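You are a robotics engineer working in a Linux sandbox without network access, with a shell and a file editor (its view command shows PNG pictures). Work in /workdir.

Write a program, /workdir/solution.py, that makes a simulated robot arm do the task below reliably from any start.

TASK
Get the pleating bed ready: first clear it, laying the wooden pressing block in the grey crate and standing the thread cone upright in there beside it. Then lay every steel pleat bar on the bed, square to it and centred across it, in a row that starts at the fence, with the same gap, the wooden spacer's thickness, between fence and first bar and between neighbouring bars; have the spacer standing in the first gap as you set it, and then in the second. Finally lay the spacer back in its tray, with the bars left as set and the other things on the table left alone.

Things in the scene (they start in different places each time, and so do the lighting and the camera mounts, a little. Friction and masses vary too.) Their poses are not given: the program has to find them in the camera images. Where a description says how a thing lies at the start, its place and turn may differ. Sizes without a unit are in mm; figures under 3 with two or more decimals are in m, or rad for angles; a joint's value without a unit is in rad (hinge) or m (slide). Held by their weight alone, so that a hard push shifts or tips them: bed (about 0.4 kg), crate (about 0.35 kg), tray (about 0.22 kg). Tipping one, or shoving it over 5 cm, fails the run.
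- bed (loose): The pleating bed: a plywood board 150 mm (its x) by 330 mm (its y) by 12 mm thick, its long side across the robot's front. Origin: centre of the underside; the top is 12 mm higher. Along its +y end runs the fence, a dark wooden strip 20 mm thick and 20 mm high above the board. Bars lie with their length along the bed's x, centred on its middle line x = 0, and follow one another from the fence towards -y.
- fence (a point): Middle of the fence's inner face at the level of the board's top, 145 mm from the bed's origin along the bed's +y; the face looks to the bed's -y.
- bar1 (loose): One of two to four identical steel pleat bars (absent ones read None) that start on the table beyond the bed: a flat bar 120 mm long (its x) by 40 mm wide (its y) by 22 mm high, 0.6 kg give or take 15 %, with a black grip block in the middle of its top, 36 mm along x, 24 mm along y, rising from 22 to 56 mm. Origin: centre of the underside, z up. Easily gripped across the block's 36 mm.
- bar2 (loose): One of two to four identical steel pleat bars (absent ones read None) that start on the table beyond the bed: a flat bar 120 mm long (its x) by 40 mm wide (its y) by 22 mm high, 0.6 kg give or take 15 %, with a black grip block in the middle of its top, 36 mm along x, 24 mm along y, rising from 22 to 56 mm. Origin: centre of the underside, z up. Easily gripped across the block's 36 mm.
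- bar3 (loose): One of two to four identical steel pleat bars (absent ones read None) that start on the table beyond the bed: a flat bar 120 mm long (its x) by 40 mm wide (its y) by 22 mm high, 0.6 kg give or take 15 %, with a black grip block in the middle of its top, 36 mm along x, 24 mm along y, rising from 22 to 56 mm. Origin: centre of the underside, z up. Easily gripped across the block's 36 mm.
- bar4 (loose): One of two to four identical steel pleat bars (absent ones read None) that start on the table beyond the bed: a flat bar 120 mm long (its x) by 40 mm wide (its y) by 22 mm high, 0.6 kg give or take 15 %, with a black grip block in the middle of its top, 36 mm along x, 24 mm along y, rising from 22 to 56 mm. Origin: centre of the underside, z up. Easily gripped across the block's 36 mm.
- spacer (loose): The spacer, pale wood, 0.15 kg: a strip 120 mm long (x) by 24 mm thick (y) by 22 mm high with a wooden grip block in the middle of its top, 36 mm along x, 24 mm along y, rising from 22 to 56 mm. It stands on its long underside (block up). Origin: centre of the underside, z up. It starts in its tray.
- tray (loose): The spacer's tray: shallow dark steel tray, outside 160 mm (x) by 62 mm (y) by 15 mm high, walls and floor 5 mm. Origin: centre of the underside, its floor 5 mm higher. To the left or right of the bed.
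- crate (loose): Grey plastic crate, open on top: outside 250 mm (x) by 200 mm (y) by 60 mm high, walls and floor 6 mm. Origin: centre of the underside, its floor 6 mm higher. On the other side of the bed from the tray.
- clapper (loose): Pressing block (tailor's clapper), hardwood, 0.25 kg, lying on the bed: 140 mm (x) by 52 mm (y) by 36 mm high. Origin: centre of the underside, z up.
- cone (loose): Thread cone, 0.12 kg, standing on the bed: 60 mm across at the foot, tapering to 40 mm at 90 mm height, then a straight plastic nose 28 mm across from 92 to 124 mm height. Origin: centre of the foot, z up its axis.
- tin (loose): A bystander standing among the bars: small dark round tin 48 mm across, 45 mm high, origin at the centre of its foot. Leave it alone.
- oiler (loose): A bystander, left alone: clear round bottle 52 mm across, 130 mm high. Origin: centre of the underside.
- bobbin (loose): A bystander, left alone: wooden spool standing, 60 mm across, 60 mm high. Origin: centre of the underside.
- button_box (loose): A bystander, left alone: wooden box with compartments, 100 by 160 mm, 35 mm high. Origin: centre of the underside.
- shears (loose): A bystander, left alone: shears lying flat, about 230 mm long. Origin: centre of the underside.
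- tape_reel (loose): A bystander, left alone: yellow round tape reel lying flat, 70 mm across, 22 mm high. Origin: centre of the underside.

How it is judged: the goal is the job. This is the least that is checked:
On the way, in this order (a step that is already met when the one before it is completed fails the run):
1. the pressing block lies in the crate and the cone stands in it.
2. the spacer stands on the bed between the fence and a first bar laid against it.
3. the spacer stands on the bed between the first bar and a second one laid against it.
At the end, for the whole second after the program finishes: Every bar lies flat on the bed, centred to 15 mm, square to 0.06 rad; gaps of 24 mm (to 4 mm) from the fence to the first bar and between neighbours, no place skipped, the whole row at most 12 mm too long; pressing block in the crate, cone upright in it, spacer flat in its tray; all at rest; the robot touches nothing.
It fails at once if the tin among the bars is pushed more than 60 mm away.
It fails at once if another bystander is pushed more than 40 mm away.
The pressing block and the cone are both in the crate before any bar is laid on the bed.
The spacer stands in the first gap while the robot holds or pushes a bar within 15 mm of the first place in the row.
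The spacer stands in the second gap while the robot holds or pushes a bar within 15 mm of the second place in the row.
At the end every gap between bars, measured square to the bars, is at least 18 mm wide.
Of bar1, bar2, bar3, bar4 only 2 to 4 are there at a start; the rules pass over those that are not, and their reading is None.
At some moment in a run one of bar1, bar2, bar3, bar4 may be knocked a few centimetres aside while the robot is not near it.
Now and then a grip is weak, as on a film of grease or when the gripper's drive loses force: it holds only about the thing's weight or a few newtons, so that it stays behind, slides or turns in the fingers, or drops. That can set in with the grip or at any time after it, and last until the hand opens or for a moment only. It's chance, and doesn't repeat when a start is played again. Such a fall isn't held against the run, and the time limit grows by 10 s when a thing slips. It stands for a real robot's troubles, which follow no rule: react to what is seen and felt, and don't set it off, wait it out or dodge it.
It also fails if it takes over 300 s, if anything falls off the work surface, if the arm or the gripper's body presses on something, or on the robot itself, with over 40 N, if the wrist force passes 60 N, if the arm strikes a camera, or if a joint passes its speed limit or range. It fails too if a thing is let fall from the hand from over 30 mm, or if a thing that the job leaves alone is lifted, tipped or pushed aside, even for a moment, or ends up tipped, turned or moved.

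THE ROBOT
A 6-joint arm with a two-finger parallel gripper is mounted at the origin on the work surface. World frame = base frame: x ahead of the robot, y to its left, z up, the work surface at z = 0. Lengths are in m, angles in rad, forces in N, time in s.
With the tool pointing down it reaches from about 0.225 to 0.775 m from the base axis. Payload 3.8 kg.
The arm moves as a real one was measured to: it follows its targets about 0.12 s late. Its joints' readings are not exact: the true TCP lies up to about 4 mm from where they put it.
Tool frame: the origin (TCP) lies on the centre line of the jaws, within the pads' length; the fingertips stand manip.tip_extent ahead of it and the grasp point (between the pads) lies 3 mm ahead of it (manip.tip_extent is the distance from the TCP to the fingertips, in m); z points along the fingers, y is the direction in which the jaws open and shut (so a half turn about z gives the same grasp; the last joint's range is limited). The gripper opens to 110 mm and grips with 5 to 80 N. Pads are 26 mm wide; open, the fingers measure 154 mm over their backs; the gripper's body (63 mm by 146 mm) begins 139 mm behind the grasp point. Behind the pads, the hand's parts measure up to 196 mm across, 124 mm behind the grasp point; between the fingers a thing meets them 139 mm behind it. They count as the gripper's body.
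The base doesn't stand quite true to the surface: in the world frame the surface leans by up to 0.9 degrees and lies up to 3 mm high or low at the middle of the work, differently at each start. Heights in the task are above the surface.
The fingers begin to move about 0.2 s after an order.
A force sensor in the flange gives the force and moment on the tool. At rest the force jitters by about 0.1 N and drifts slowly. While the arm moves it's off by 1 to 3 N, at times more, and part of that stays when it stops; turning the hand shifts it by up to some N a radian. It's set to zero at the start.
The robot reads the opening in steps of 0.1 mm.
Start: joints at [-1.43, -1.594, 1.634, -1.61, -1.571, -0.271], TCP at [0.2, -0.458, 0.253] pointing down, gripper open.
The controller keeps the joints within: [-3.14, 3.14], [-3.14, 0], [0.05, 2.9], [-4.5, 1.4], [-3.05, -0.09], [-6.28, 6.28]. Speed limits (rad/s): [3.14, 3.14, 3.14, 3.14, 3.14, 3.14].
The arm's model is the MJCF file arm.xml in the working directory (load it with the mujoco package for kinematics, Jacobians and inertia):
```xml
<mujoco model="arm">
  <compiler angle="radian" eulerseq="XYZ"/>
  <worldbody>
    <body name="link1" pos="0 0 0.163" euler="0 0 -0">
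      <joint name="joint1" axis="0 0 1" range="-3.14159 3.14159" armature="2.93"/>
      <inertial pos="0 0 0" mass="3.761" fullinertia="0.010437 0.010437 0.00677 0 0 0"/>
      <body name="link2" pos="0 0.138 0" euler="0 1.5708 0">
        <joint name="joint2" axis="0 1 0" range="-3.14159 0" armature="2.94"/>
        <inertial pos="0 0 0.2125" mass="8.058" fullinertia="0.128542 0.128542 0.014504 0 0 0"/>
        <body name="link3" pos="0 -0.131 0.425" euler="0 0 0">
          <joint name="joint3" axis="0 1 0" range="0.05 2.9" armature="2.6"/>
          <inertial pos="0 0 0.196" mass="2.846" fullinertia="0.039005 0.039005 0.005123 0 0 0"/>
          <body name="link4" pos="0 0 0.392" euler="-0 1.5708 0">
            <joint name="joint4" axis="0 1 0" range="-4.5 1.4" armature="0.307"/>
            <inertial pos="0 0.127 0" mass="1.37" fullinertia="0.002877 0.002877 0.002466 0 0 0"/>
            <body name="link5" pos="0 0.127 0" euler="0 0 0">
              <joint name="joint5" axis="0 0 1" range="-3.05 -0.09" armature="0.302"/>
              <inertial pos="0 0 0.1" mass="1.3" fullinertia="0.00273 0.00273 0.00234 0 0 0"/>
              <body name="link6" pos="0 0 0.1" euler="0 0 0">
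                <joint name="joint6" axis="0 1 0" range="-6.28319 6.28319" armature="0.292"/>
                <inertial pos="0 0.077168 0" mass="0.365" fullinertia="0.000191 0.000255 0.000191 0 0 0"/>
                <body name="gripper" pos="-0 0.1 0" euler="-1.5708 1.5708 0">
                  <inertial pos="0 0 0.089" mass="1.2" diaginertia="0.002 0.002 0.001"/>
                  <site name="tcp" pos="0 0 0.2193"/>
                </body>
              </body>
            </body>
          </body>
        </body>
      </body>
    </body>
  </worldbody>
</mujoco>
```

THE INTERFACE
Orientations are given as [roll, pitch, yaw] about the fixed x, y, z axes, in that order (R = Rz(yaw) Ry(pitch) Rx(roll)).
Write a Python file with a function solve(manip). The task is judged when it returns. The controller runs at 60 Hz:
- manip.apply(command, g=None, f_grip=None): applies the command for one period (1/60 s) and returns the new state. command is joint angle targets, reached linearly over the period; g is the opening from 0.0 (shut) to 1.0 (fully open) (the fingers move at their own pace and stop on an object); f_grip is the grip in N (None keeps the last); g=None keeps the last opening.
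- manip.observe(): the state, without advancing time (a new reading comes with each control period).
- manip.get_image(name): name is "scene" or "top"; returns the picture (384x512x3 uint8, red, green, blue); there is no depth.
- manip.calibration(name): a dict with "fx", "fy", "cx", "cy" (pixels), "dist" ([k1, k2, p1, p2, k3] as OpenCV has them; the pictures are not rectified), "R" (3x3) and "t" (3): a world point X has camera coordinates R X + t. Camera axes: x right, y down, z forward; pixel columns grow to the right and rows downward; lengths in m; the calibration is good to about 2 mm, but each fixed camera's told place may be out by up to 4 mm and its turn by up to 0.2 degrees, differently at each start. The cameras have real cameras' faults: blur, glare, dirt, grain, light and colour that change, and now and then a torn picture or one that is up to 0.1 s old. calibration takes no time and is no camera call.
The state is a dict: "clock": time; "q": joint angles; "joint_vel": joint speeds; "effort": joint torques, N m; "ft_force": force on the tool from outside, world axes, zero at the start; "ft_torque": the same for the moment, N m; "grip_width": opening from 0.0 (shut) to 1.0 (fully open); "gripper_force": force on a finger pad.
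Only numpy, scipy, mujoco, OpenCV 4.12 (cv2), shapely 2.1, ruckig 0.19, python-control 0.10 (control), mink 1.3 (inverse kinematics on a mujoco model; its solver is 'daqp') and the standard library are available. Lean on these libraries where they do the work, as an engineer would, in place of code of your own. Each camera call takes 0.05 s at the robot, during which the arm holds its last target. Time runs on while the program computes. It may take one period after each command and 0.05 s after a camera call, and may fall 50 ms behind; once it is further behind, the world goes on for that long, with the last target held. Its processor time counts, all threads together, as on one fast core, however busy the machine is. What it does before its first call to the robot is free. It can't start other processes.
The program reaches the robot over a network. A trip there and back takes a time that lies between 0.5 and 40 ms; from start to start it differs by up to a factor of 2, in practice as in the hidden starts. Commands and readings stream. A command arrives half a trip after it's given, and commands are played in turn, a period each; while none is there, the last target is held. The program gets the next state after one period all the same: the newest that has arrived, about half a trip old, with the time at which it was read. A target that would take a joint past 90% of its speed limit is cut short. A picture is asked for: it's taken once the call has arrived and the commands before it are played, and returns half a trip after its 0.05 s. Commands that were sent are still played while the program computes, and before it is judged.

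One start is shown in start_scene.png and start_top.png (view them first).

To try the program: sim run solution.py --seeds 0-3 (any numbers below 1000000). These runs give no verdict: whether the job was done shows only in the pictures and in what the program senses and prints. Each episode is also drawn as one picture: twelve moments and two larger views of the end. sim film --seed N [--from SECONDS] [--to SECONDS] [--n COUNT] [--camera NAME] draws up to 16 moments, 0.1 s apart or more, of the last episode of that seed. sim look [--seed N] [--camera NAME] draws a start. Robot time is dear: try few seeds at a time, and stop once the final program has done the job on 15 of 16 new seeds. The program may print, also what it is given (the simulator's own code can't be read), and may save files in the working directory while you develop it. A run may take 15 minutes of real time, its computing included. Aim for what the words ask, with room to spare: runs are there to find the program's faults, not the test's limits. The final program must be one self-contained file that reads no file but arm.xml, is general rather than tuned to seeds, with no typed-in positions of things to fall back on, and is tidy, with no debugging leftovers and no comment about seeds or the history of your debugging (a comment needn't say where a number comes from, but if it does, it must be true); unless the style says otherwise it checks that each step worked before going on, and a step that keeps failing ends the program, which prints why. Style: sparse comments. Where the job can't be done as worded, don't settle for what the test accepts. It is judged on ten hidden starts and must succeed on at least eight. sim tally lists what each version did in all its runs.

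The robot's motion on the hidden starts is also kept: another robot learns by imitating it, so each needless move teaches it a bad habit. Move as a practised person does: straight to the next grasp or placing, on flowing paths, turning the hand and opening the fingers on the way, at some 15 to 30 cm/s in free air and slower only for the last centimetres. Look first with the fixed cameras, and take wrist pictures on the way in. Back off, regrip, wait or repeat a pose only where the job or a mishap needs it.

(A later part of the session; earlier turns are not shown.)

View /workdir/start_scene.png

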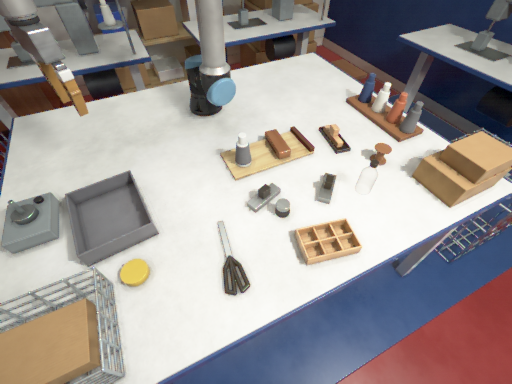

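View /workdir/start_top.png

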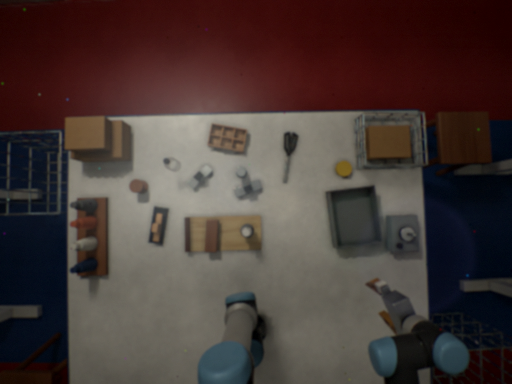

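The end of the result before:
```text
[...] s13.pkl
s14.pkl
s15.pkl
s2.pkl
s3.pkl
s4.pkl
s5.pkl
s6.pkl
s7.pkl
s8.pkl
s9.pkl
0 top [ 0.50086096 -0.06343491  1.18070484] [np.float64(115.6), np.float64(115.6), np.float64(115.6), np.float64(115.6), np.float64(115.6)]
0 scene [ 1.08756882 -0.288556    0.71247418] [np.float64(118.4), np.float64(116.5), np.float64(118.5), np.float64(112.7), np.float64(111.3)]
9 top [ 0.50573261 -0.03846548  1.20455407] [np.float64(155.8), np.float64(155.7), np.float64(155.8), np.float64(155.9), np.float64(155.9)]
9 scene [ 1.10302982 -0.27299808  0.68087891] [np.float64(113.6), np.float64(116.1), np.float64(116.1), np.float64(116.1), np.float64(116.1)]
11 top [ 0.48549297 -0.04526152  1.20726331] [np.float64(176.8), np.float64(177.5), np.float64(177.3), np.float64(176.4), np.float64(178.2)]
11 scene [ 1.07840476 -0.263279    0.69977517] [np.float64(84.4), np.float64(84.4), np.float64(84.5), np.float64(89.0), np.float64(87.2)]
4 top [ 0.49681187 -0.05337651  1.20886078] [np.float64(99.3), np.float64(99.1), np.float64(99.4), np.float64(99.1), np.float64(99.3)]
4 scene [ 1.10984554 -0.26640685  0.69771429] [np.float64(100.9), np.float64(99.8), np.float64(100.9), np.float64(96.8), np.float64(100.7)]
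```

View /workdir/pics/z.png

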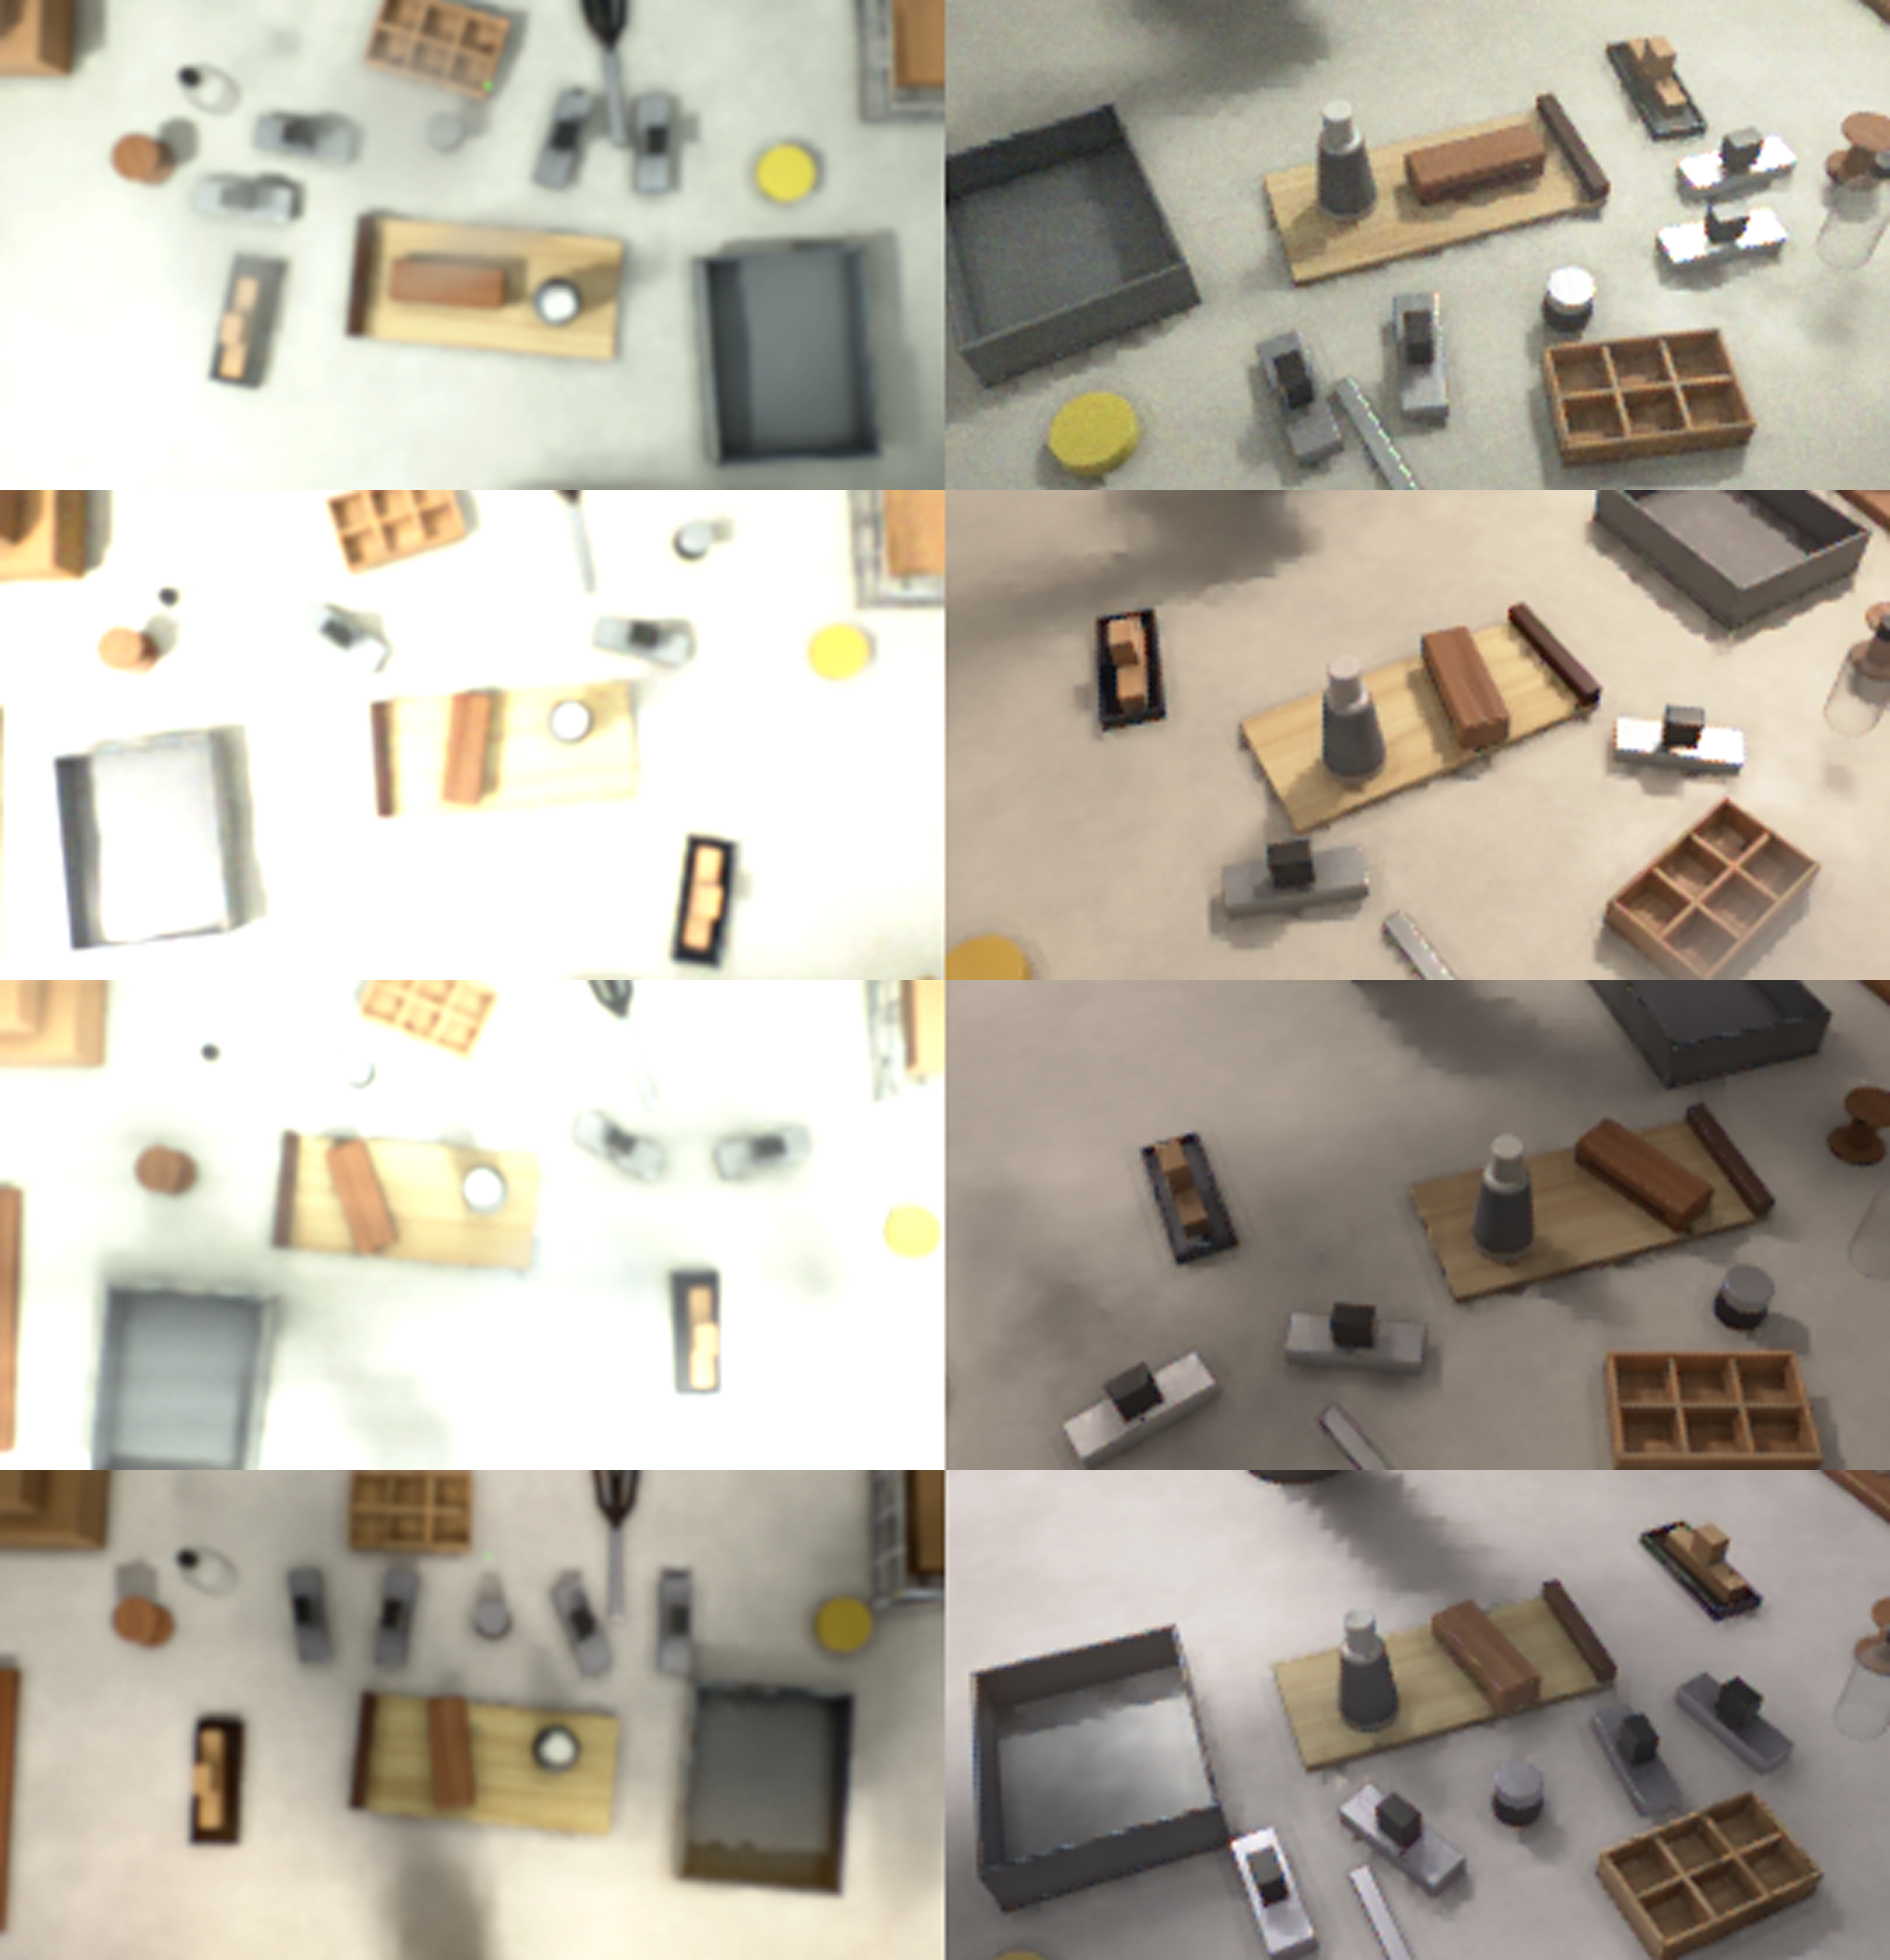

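```bash
cd /workdir; cat > probe.py <<'E'
import numpy as np, pickle, mujoco
from scipy.spatial.transform import Rotation as Ro
m=mujoco.MjModel.from_xml_path('arm.xml');d=mujoco.MjData(m)
def fk(q):
    d.qpos[:]=q;mujoco.mj_kinematics(m,d);mujoco.mj_comPos(m,d);return d.site_xpos[0].copy(),d.site_xmat[0].reshape(3,3).copy()
def ik(q,p,R):
    q=q.copy();J=np.zeros((6,6))
    for _ in range(3):
        a,B=fk(q);mujoco.mj_jacSite(m,d,J[:3],J[3:],0)
        q+=np.linalg.solve(J,np.r_[p-a,Ro.from_matrix(R@B.T).as_rotvec()])
    return q
def solve(manip):
    s=manip.observe();S={'q':s['q'].copy()};p,R=fk(S['q']);S['p']=np.r_[p,Ro.from_matrix(R).as_euler('xyz')[2]];print(S,R)
    log=[];ims=[]
    def step(p,g=None,tag=''):
        S['q']=ik(S['q'],p[:3],Ro.from_euler('xyz',[np.pi,0,p[3]]).as_matrix());s=manip.apply(S['q'],g);log.append((tag,p.copy(),fk(s['q'])[0],s))
    def go(p,T,g=None,lin=False):
        p=np.array(p,float);a=S['p']
        for u in np.linspace(0,1,int(T*60)+1)[1:]: step(a+(p-a)*(u if lin else u**3*(10-15*u+6*u*u)),g)
        S['p']=p
    def pic(): ims.append((manip.observe(),{n:[manip.get_image(n) for _ in range(3)] for n in('scene','top')}))
    go([.74,-.13,.40,.0],2.2);go(S['p'],.4);pic()
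    go(S['p'],1.2,.33);pic()
    go([.74,-.13,.40,1.2],1.2);go(S['p'],.4);pic()
    go([.45,.05,.20,1.57],1.6);go(S['p'],.7);pic()
    go([.45,.06,.20,1.57],1,lin=True);go(S['p'],.5)
    go([.45,.06,.18,1.57],1,lin=True);go(S['p'],.5)
    go([.45,.065,.18,1.57],1,lin=True);go(S['p'],.8,.6)
    pickle.dump((log,ims,{n:manip.calibration(n) for n in('scene','top')}),open('/workdir/data/probe.pkl','wb'))
E
sim run probe.py --seeds 3; python - <<'E'
import pickle,cv2,numpy as np
log,ims,cal=pickle.load(open('data/probe.pkl','rb'))
r=[cv2.resize(np.median(i['scene'],0).astype(np.uint8)[0:220,140:380],None,fx=4,fy=4,interpolation=cv2.INTER_CUBIC) for s,i in ims]
cv2.imwrite('pics/z.png',np.vstack([np.hstack(r[:2]),np.hstack(r[2:])])[...,::-1])
np.set_printoptions(precision=2,suppress=True,linewidth=200)
for t,p,a,s in log[::8]: print('%.2f'%s['clock'],p[:3]*1e3,(a-p[:3])*1e3,s['ft_force'],s['ft_torque'],'%.1f %.1f'%(s['grip_width']*110,s['gripper_force']))
try:
  import matplotlib;print('mpl')
except Exception as e: print(e)
E
```

View /workdir/pics/z.png

```text
seed 3: stopped at 3.36 s: the arm or the gripper's body pressed on something with over 40 N (arm upper on cone_c1) (3.36 s)
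  peaks (forces smoothed over 0.04 s; joint_speed as a share of its limit): {'wrist_N': 29.62, 'joint_speed': 0.84}
  printed:
    {'q': array([-1.430304, -1.594296,  1.6338  , -1.610304, -1.5708  , -0.271296]), 'p': array([ 0.20013317, -0.45819761,  0.25309935,  1.98258098])} [[-4.00245435e-01  9.16407983e-01 -7.85220320e-07]
     [ 9.16407983e-01  4.00245435e-01  4.59283609e-06]
     [ 4.52319251e-06  1.11867951e-06 -1.00000000e+00]]
seed 3 drawn, picture: /workdir/pics/film_17_3.png
1 run
Traceback (most recent call last):
  File "<stdin>", line 2, in <module>
FileNotFoundError: [Errno 2] No such file or directory: 'data/probe.pkl'
```

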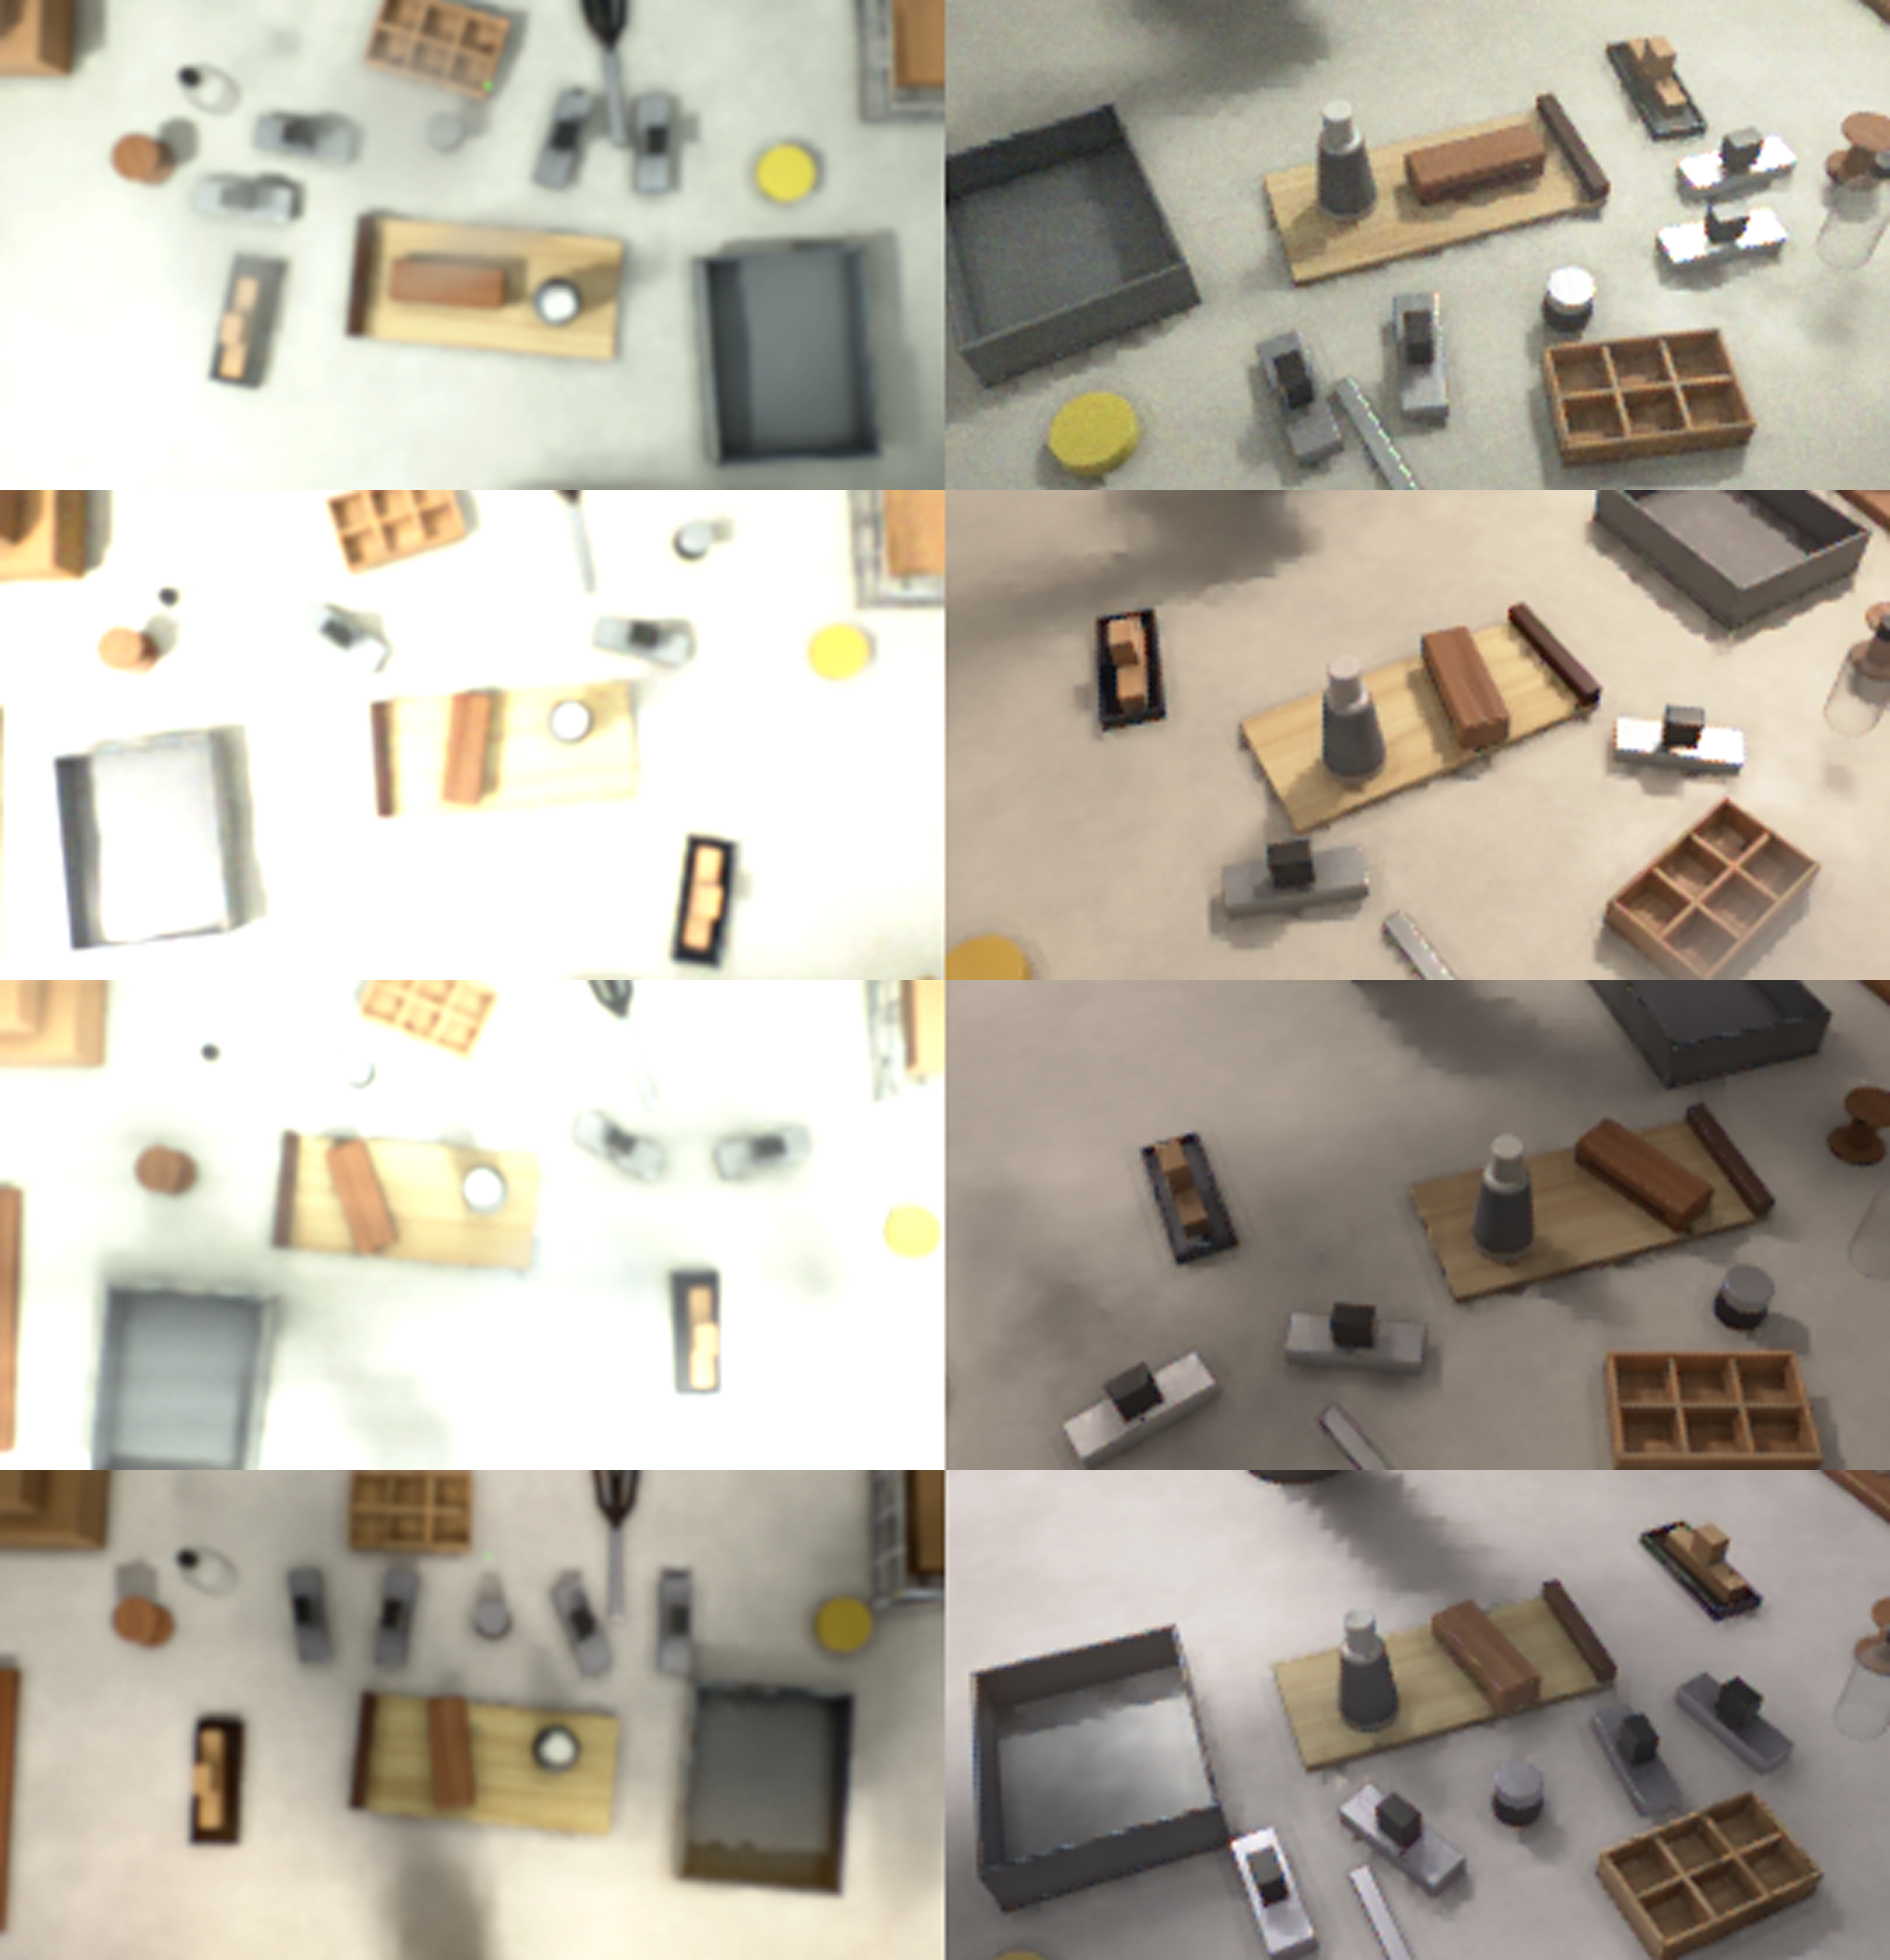

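```bash
cd /workdir; sed -i 's/\.74,-\.13,\.40/.68,-.11,.30/g' probe.py; python - <<'E'
import probe,numpy as np
class M:
    q=np.array([-1.43,-1.594,1.634,-1.61,-1.571,-.271]);v=0;m=9
    def observe(s):return{'q':s.q}
    def apply(s,q,g):s.v=max(s.v,abs(q-s.q).max()*60);s.q=q;s.m=min(s.m,q[2]);return{'q':q}
    def get_image(s,n):0
    calibration=get_image
m=M();probe.solve(m);print(m.v,m.m);assert m.v<2.8 and m.m>.3
E
[ $? = 0 ] && sim run probe.py --seeds 3 && python - <<'E'
import pickle,cv2,numpy as np
log,ims,cal=pickle.load(open('data/probe.pkl','rb'))
r=[cv2.resize(np.median(i['scene'],0).astype(np.uint8)[0:200,140:380],None,fx=4,fy=4,interpolation=cv2.INTER_CUBIC) for s,i in ims]
cv2.imwrite('pics/z.png',np.vstack([np.hstack(r[:2]),np.hstack(r[2:])])[...,::-1])
np.set_printoptions(precision=2,suppress=True,linewidth=200)
for t,p,a,s in log[::8]: print('%.2f'%s['clock'],p[:3]*1e3,(a-p[:3])*1e3,s['ft_force'],s['ft_torque'],'%.1f %.1f'%(s['grip_width']*110,s['gripper_force']))
try:
  import matplotlib;print('mpl')
except Exception as e: print(e)
E
```

View /workdir/pics/z.png

```text
{'q': array([-1.43 , -1.594,  1.634, -1.61 , -1.571, -0.271]), 'p': array([ 0.20018994, -0.45800964,  0.25282811,  1.98258907])} [[-4.00252711e-01  9.16404752e-01 -3.11072362e-04]
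 [ 9.16404430e-01  4.00252831e-01  7.68608826e-04]
 [ 8.28864375e-04  2.25696757e-05 -9.99999656e-01]]
2.6920206783811773 0.9068437041206238
seed 3: ran (15.47 s)
  peaks (forces smoothed over 0.04 s; joint_speed as a share of its limit): {'wrist_N': 1.1, 'joint_speed': 0.85}
  printed:
    {'q': array([-1.430304, -1.594296,  1.6338  , -1.610304, -1.5708  , -0.271296]), 'p': array([ 0.20013317, -0.45819761,  0.25309935,  1.98258098])} [[-4.00245435e-01  9.16407983e-01 -7.85220320e-07]
     [ 9.16407983e-01  4.00245435e-01  4.59283609e-06]
     [ 4.52319251e-06  1.11867951e-06 -1.00000000e+00]]
seed 3 drawn, picture: /workdir/pics/film_18_3.png
1 run
0.01 [ 200.14 -458.2   253.1 ] [-0. -0. -0.] [-0.04  0.33 -0.3 ] [ 0.    0.01 -0.  ] 110.0 0.0
0.14 [ 201.5  -457.2   253.23] [-1.26 -0.92 -0.13] [-0.56 -0.31  0.04] [-0.03  0.02 -0.01] 110.0 0.0
0.28 [ 208.51 -452.12  253.92] [-6.3  -4.56 -0.64] [-1.2   0.18 -0.84] [-0.07  0.08  0.01] 110.0 0.0
0.41 [ 224.17 -440.75  255.45] [-14.24 -10.35  -1.45] [-0.79 -0.35 -1.22] [-0.1   0.13  0.01] 110.0 0.0
0.54 [ 249.81 -422.15  257.95] [-23.52 -17.19  -2.38] [-1.5  -0.14  0.54] [-0.11  0.15 -0.  ] 110.0 0.0
0.68 [ 285.26 -396.43  261.42] [-32.73 -24.1   -3.26] [-1.05  0.19 -0.29] [-0.12  0.15  0.01] 110.0 0.0
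0.81 [ 329.21 -364.54  265.72] [-40.78 -30.23  -4.03] [-0.5  -0.09 -3.51] [-0.09  0.12  0.01] 110.0 0.0
0.94 [ 379.48 -328.06  270.63] [-46.84 -34.96  -4.62] [-1.09 -2.02 -0.72] [-0.07  0.1   0.  ] 110.0 0.0
1.07 [ 433.25 -289.04  275.88] [-50.39 -37.79  -4.84] [ 0.03 -1.06 -2.69] [-0.06  0.06  0.01] 110.0 0.0
1.21 [ 487.42 -249.74  281.18] [-51.07 -38.41  -4.79] [ 0.55 -2.11 -1.55] [-0.03  0.01 -0.02] 110.0 0.0
1.34 [ 538.84 -212.42  286.2 ] [-48.78 -36.75  -4.46] [ 1.19 -2.39  2.4 ] [-0.   -0.03 -0.02] 110.0 0.0
1.48 [ 584.61 -179.22  290.68] [-43.7  -32.91  -3.92] [ 2.87 -2.01 -0.44] [ 0.03 -0.09 -0.02] 110.0 0.0
1.61 [ 622.35 -151.83  294.37] [-36.31 -27.28  -3.24] [-0.66 -3.35  2.94] [ 0.05 -0.1  -0.02] 110.0 0.0
1.74 [ 650.5  -131.4   297.12] [-27.38 -20.49  -2.49] [ 2.54 -4.77  1.43] [ 0.08 -0.13 -0.03] 110.0 0.0
1.88 [ 668.6  -118.27  298.89] [-17.94 -13.33  -1.72] [ 1.18 -3.5  -1.97] [ 0.08 -0.13 -0.03] 110.0 0.0
2.01 [ 677.56 -111.77  299.76] [-9.28 -6.82 -1.01] [-0.34 -1.53 -0.56] [ 0.06 -0.12 -0.04] 110.0 0.0
2.14 [ 679.95 -110.04  299.99] [-2.91 -2.07 -0.35] [-0.72 -3.24  0.01] [ 0.03 -0.09 -0.03] 110.0 0.0
2.27 [ 680. -110.  300.] [-0.36 -0.22 -0.15] [-0.26 -2.59 -0.47] [-0.03 -0.02 -0.03] 110.0 0.0
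2.41 [ 680. -110.  300.] [-0.03 -0.01 -0.05] [-1.04 -3.2  -0.07] [-0.03  0.02 -0.03] 110.0 0.0
2.54 [ 680. -110.  300.] [-0.    0.   -0.01] [-0.97 -3.14 -0.7 ] [-0.05  0.01 -0.01] 110.0 0.0
3.09 [ 680. -110.  300.] [0. 0. 0.] [-0.96 -2.95 -0.35] [-0.03  0.02 -0.03] 110.0 0.0
3.23 [ 680. -110.  300.] [ 0.    0.01 -0.  ] [-0.74 -3.26 -0.25] [-0.03  0.02 -0.03] 110.0 0.0
3.36 [ 680. -110.  300.] [0. 0. 0.] [-0.83 -3.39 -0.58] [-0.03  0.02 -0.02] 71.3 0.0
3.49 [ 680. -110.  300.] [ 0. -0.  0.] [-0.83 -3.37 -0.44] [-0.02  0.02 -0.03] 39.0 0.0
3.62 [ 680. -110.  300.] [ 0. -0.  0.] [-0.92 -3.23 -0.77] [-0.05  0.02 -0.04] 36.5 0.0
3.76 [ 680. -110.  300.] [-0.  0. -0.] [-1.03 -3.34 -0.45] [-0.03  0.01 -0.02] 36.4 0.0
3.89 [ 680. -110.  300.] [0.   0.01 0.  ] [-0.83 -3.01 -0.41] [-0.03  0.02 -0.04] 36.4 0.0
4.03 [ 680. -110.  300.] [-0. -0. -0.] [-1.07 -3.47 -0.45] [-0.04  0.01 -0.03] 36.4 0.0
4.16 [ 680. -110.  300.] [-0. -0.  0.] [-1.02 -3.51 -0.48] [-0.03  0.01 -0.02] 36.4 0.0
4.71 [ 680. -110.  300.] [0. 0. 0.] [-0.89 -2.93 -0.79] [-0.04  0.01 -0.04] 36.4 0.0
4.84 [ 680. -110.  300.] [-0. -0. -0.] [-0.98 -2.53 -0.83] [-0.04  0.02 -0.04] 36.4 0.0
4.97 [ 680. -110.  300.] [ 0.   -0.01  0.  ] [-1.3  -2.69 -0.64] [-0.04  0.02 -0.03] 36.4 0.0
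5.11 [ 680. -110.  300.] [0. 0. 0.] [-0.03 -4.47 -0.7 ] [-0.04  0.   -0.03] 36.4 0.0
5.24 [ 680. -110.  300.] [-0. -0.  0.] [ 0.42 -4.44  0.92] [-0.02  0.01 -0.02] 36.4 0.0
5.38 [ 680. -110.  300.] [0. 0. 0.] [ 1.07 -2.54 -0.2 ] [-0.04 -0.02 -0.01] 36.4 0.0
5.51 [ 680. -110.  300.] [0. 0. 0.] [ 0.07 -2.24 -1.71] [-0.02 -0.   -0.01] 36.4 0.0
5.64 [ 680. -110.  300.] [ 0.  0. -0.] [ 0.54 -2.31 -0.13] [-0.02 -0.01  0.01] 36.4 0.0
5.78 [ 680. -110.  300.] [-0.  0. -0.] [ 1.09 -2.01 -0.49] [-0.02  0.   -0.01] 36.2 0.0
5.91 [ 680. -110.  300.] [0. 0. 0.] [-0.23 -1.33 -0.88] [-0.02 -0.   -0.01] 36.2 0.0
6.04 [ 680. -110.  300.] [-0. -0. -0.] [ 0.09 -1.51 -0.47] [-0.02 -0.01 -0.01] 36.2 0.0
6.17 [ 680. -110.  300.] [-0.  0.  0.] [ 0.35 -1.33 -0.42] [-0.02 -0.01 -0.  ] 36.2 0.0
6.72 [ 679.7  -109.79  299.87] [ 0.3  -0.21  0.12] [ 0.47 -1.12 -0.59] [-0.04  0.   -0.  ] 36.2 0.0
6.86 [ 675.39 -106.79  297.99] [ 3.87 -2.73  1.59] [ 0.5  -1.11 -0.79] [-0.04 -0.07 -0.02] 36.2 0.0
6.99 [663.13 -98.27 292.67] [11.11 -7.79  4.69] [ 2.58 -2.18 -0.83] [-0.11 -0.15 -0.01] 36.2 0.0
7.12 [641.86 -83.46 283.42] [ 19.63 -13.69   8.37] [ 2.63 -1.75 -1.86] [-0.12 -0.14 -0.03] 36.2 0.0
7.26 [612.71 -63.19 270.74] [ 27.26 -18.9   11.8 ] [ 1.52 -1.83 -0.91] [-0.11 -0.12  0.  ] 36.2 0.0
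7.39 [578.44 -39.35 255.84] [ 32.4  -22.34  14.19] [ 0.48 -2.06 -1.47] [-0.08 -0.07  0.  ] 36.2 0.0
7.53 [542.7  -14.49 240.3 ] [ 34.08 -23.41  15.06] [ 2.93 -1.7  -1.48] [-0.03 -0.03 -0.02] 36.2 0.0
7.66 [509.39   8.68 225.82] [ 32.04 -21.94  14.22] [-1.34 -2.3  -0.9 ] [ 0.02  0.03 -0.01] 36.2 0.0
7.79 [482.01  27.73 213.92] [ 26.64 -18.2   11.86] [-1.23 -2.7   0.31] [ 0.05  0.08 -0.  ] 36.2 0.0
7.92 [462.96  40.99 205.63] [ 18.87 -12.89   8.44] [-1.27 -0.42  0.92] [0.08 0.13 0.  ] 36.2 0.0
8.06 [452.89  47.99 201.26] [10.37 -7.08  4.68] [ 0.24 -0.85 -0.68] [ 0.09  0.14 -0.01] 36.2 0.0
8.19 [450.07  49.95 200.03] [ 3.39 -2.29  1.59] [-0.39 -1.43 -0.77] [ 0.06  0.11 -0.01] 36.2 0.0
8.32 [450.  50. 200.] [ 0.45 -0.27  0.28] [ 0.25 -0.92 -0.48] [ 0.02  0.04 -0.01] 36.2 0.0
8.46 [450.  50. 200.] [ 0.04 -0.02  0.05] [ 0.29 -1.1  -0.16] [-0.03 -0.    0.  ] 36.2 0.0
8.59 [450.  50. 200.] [ 0. -0.  0.] [ 0.56 -1.03 -0.64] [-0.03 -0.01 -0.  ] 36.2 0.0
8.72 [450.  50. 200.] [-0.  0.  0.] [ 0.6  -0.95 -0.31] [-0.02 -0.01 -0.01] 36.2 0.0
8.86 [450.  50. 200.] [0. 0. 0.] [ 0.7  -1.2  -0.54] [-0.01  0.   -0.02] 36.2 0.0
9.41 [450.   50.5 200. ] [-0.  -0.5 -0. ] [ 0.54 -0.6  -0.66] [-0.01 -0.01 -0.01] 36.2 0.0
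9.54 [450.    51.83 200.  ] [ 0.   -1.18 -0.  ] [ 0.49 -1.02 -0.28] [-0.02  0.   -0.  ] 36.2 0.0
9.68 [450.    53.17 200.  ] [ 0.   -1.26 -0.  ] [ 0.49 -1.39 -0.32] [ 0.01 -0.01 -0.01] 36.2 0.0
9.81 [450.   54.5 200. ] [ 0.   -1.27  0.  ] [ 0.35 -1.04 -0.44] [-0.01 -0.   -0.01] 36.2 0.0
9.94 [450.    55.83 200.  ] [-0.   -1.27 -0.01] [ 0.43 -1.12  0.31] [-0.    0.01 -0.01] 36.2 0.0
10.07 [450.    57.17 200.  ] [ 0.   -1.27 -0.  ] [ 0.72 -0.28 -0.58] [-0.02  0.02 -0.  ] 36.2 0.0
10.21 [450.   58.5 200. ] [ 0.   -1.27  0.  ] [ 0.36 -1.03 -0.32] [-0.01 -0.   -0.  ] 36.2 0.0
10.34 [450.    59.83 200.  ] [-0.   -1.27 -0.  ] [-0.07 -1.28 -0.74] [-0.01 -0.   -0.01] 36.2 0.0
10.47 [450.  60. 200.] [ 0.   -0.28  0.01] [-0.4  -1.03 -0.76] [ 0.01  0.01 -0.01] 36.2 0.0
10.61 [450.  60. 200.] [ 0.   -0.02  0.  ] [ 0.22 -0.84 -0.42] [-0.03  0.01 -0.01] 36.2 0.0
10.74 [450.  60. 200.] [-0.  0. -0.] [ 0.23 -0.88 -0.38] [-0.02 -0.    0.01] 36.2 0.0
10.88 [450.    60.   199.67] [ 0.   -0.    0.33] [ 0.04 -1.02 -0.58] [-0.  0.  0.] 36.2 0.0
11.01 [450.  60. 197.] [ 0.04 -0.01  2.25] [ 0.74 -0.61 -0.43] [-0.02 -0.02 -0.01] 36.2 0.0
11.14 [450.    60.   194.33] [ 0.01 -0.    2.51] [ 0.66 -1.01 -0.87] [-0.    0.   -0.03] 36.2 0.0
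11.28 [450.    60.   191.67] [0.   0.   2.54] [ 0.11 -0.65 -0.79] [-0.01  0.01 -0.  ] 36.2 0.0
11.41 [450.  60. 189.] [ 0.   -0.    2.54] [ 0.41 -0.4  -0.32] [ 0. -0. -0.] 36.2 0.0
11.54 [450.    60.   186.33] [ 0.   -0.    2.54] [ 0.02 -0.81 -0.05] [-0.03  0.01 -0.  ] 36.2 0.0
11.68 [450.    60.   183.67] [ 0.   -0.    2.54] [ 0.11 -1.18 -0.2 ] [-0.01 -0.   -0.01] 36.2 0.0
11.81 [450.  60. 181.] [ 0.   -0.    2.54] [-0.34 -0.56 -0.98] [-0.01 -0.01  0.01] 36.2 0.0
11.94 [450.  60. 180.] [-0.02  0.    0.95] [ 0.5  -0.06 -0.49] [-0.   -0.01 -0.  ] 36.2 0.0
12.07 [450.  60. 180.] [-0.03  0.    0.08] [ 0.44 -0.99 -0.44] [-0.02  0.01  0.  ] 36.2 0.0
12.21 [450.  60. 180.] [-0.    0.    0.01] [ 0.13 -0.37 -0.05] [-0.01  0.01 -0.01] 36.2 0.0
12.34 [450.  60. 180.] [-0. -0. -0.] [ 0.24 -0.91 -0.36] [-0.01 -0.01 -0.01] 36.2 0.0
12.47 [450.    60.58 180.  ] [-0.   -0.49 -0.  ] [ 0.16 -0.9  -0.45] [-0.01  0.01 -0.  ] 36.2 0.0
12.61 [450.    61.25 180.  ] [-0.   -0.62 -0.  ] [ 0.41 -0.38 -0.71] [-0.01  0.02 -0.01] 36.2 0.0
12.74 [450.    61.92 180.  ] [ 0.   -0.64  0.  ] [ 0.1  -0.74 -0.44] [-0.    0.01 -0.  ] 36.2 0.0
12.88 [450.    62.58 180.  ] [-0.   -0.64 -0.  ] [ 0.09 -0.61 -0.34] [-0.02  0.01  0.02] 36.2 0.0
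13.01 [450.    63.25 180.  ] [-0.   -0.63 -0.  ] [ 0.37 -0.73 -0.41] [-0.02  0.01  0.  ] 36.2 0.0
13.14 [450.    63.92 180.  ] [-0.   -0.64 -0.  ] [ 0.17 -0.68 -0.59] [-0.01  0.01 -0.01] 36.2 0.0
13.28 [450.    64.58 180.  ] [ 0.   -0.64  0.  ] [-0.29 -1.61 -0.46] [-0.01 -0.01 -0.  ] 36.2 0.0
13.41 [450.  65. 180.] [ 0.   -0.39 -0.  ] [ 0.36 -1.18 -0.68] [-0.01  0.01 -0.  ] 36.2 0.0
13.54 [450.  65. 180.] [-0.   -0.04  0.  ] [ 0.15 -0.73 -0.74] [-0.02  0.01 -0.01] 36.2 0.0
13.68 [450.  65. 180.] [-0. -0.  0.] [ 0.5  -0.87 -0.71] [-0.    0.01 -0.  ] 58.2 0.0
13.81 [450.  65. 180.] [-0. -0.  0.] [ 0.18 -0.97 -0.51] [ 0.   -0.01 -0.01] 65.5 0.0
13.94 [450.  65. 180.] [-0. -0.  0.] [ 0.27 -0.85 -0.59] [-0.01 -0.   -0.01] 66.0 0.0
14.07 [450.  65. 180.] [-0. -0.  0.] [ 0.26 -0.73 -0.72] [-0.02 -0.    0.  ] 66.0 0.0
mpl
```

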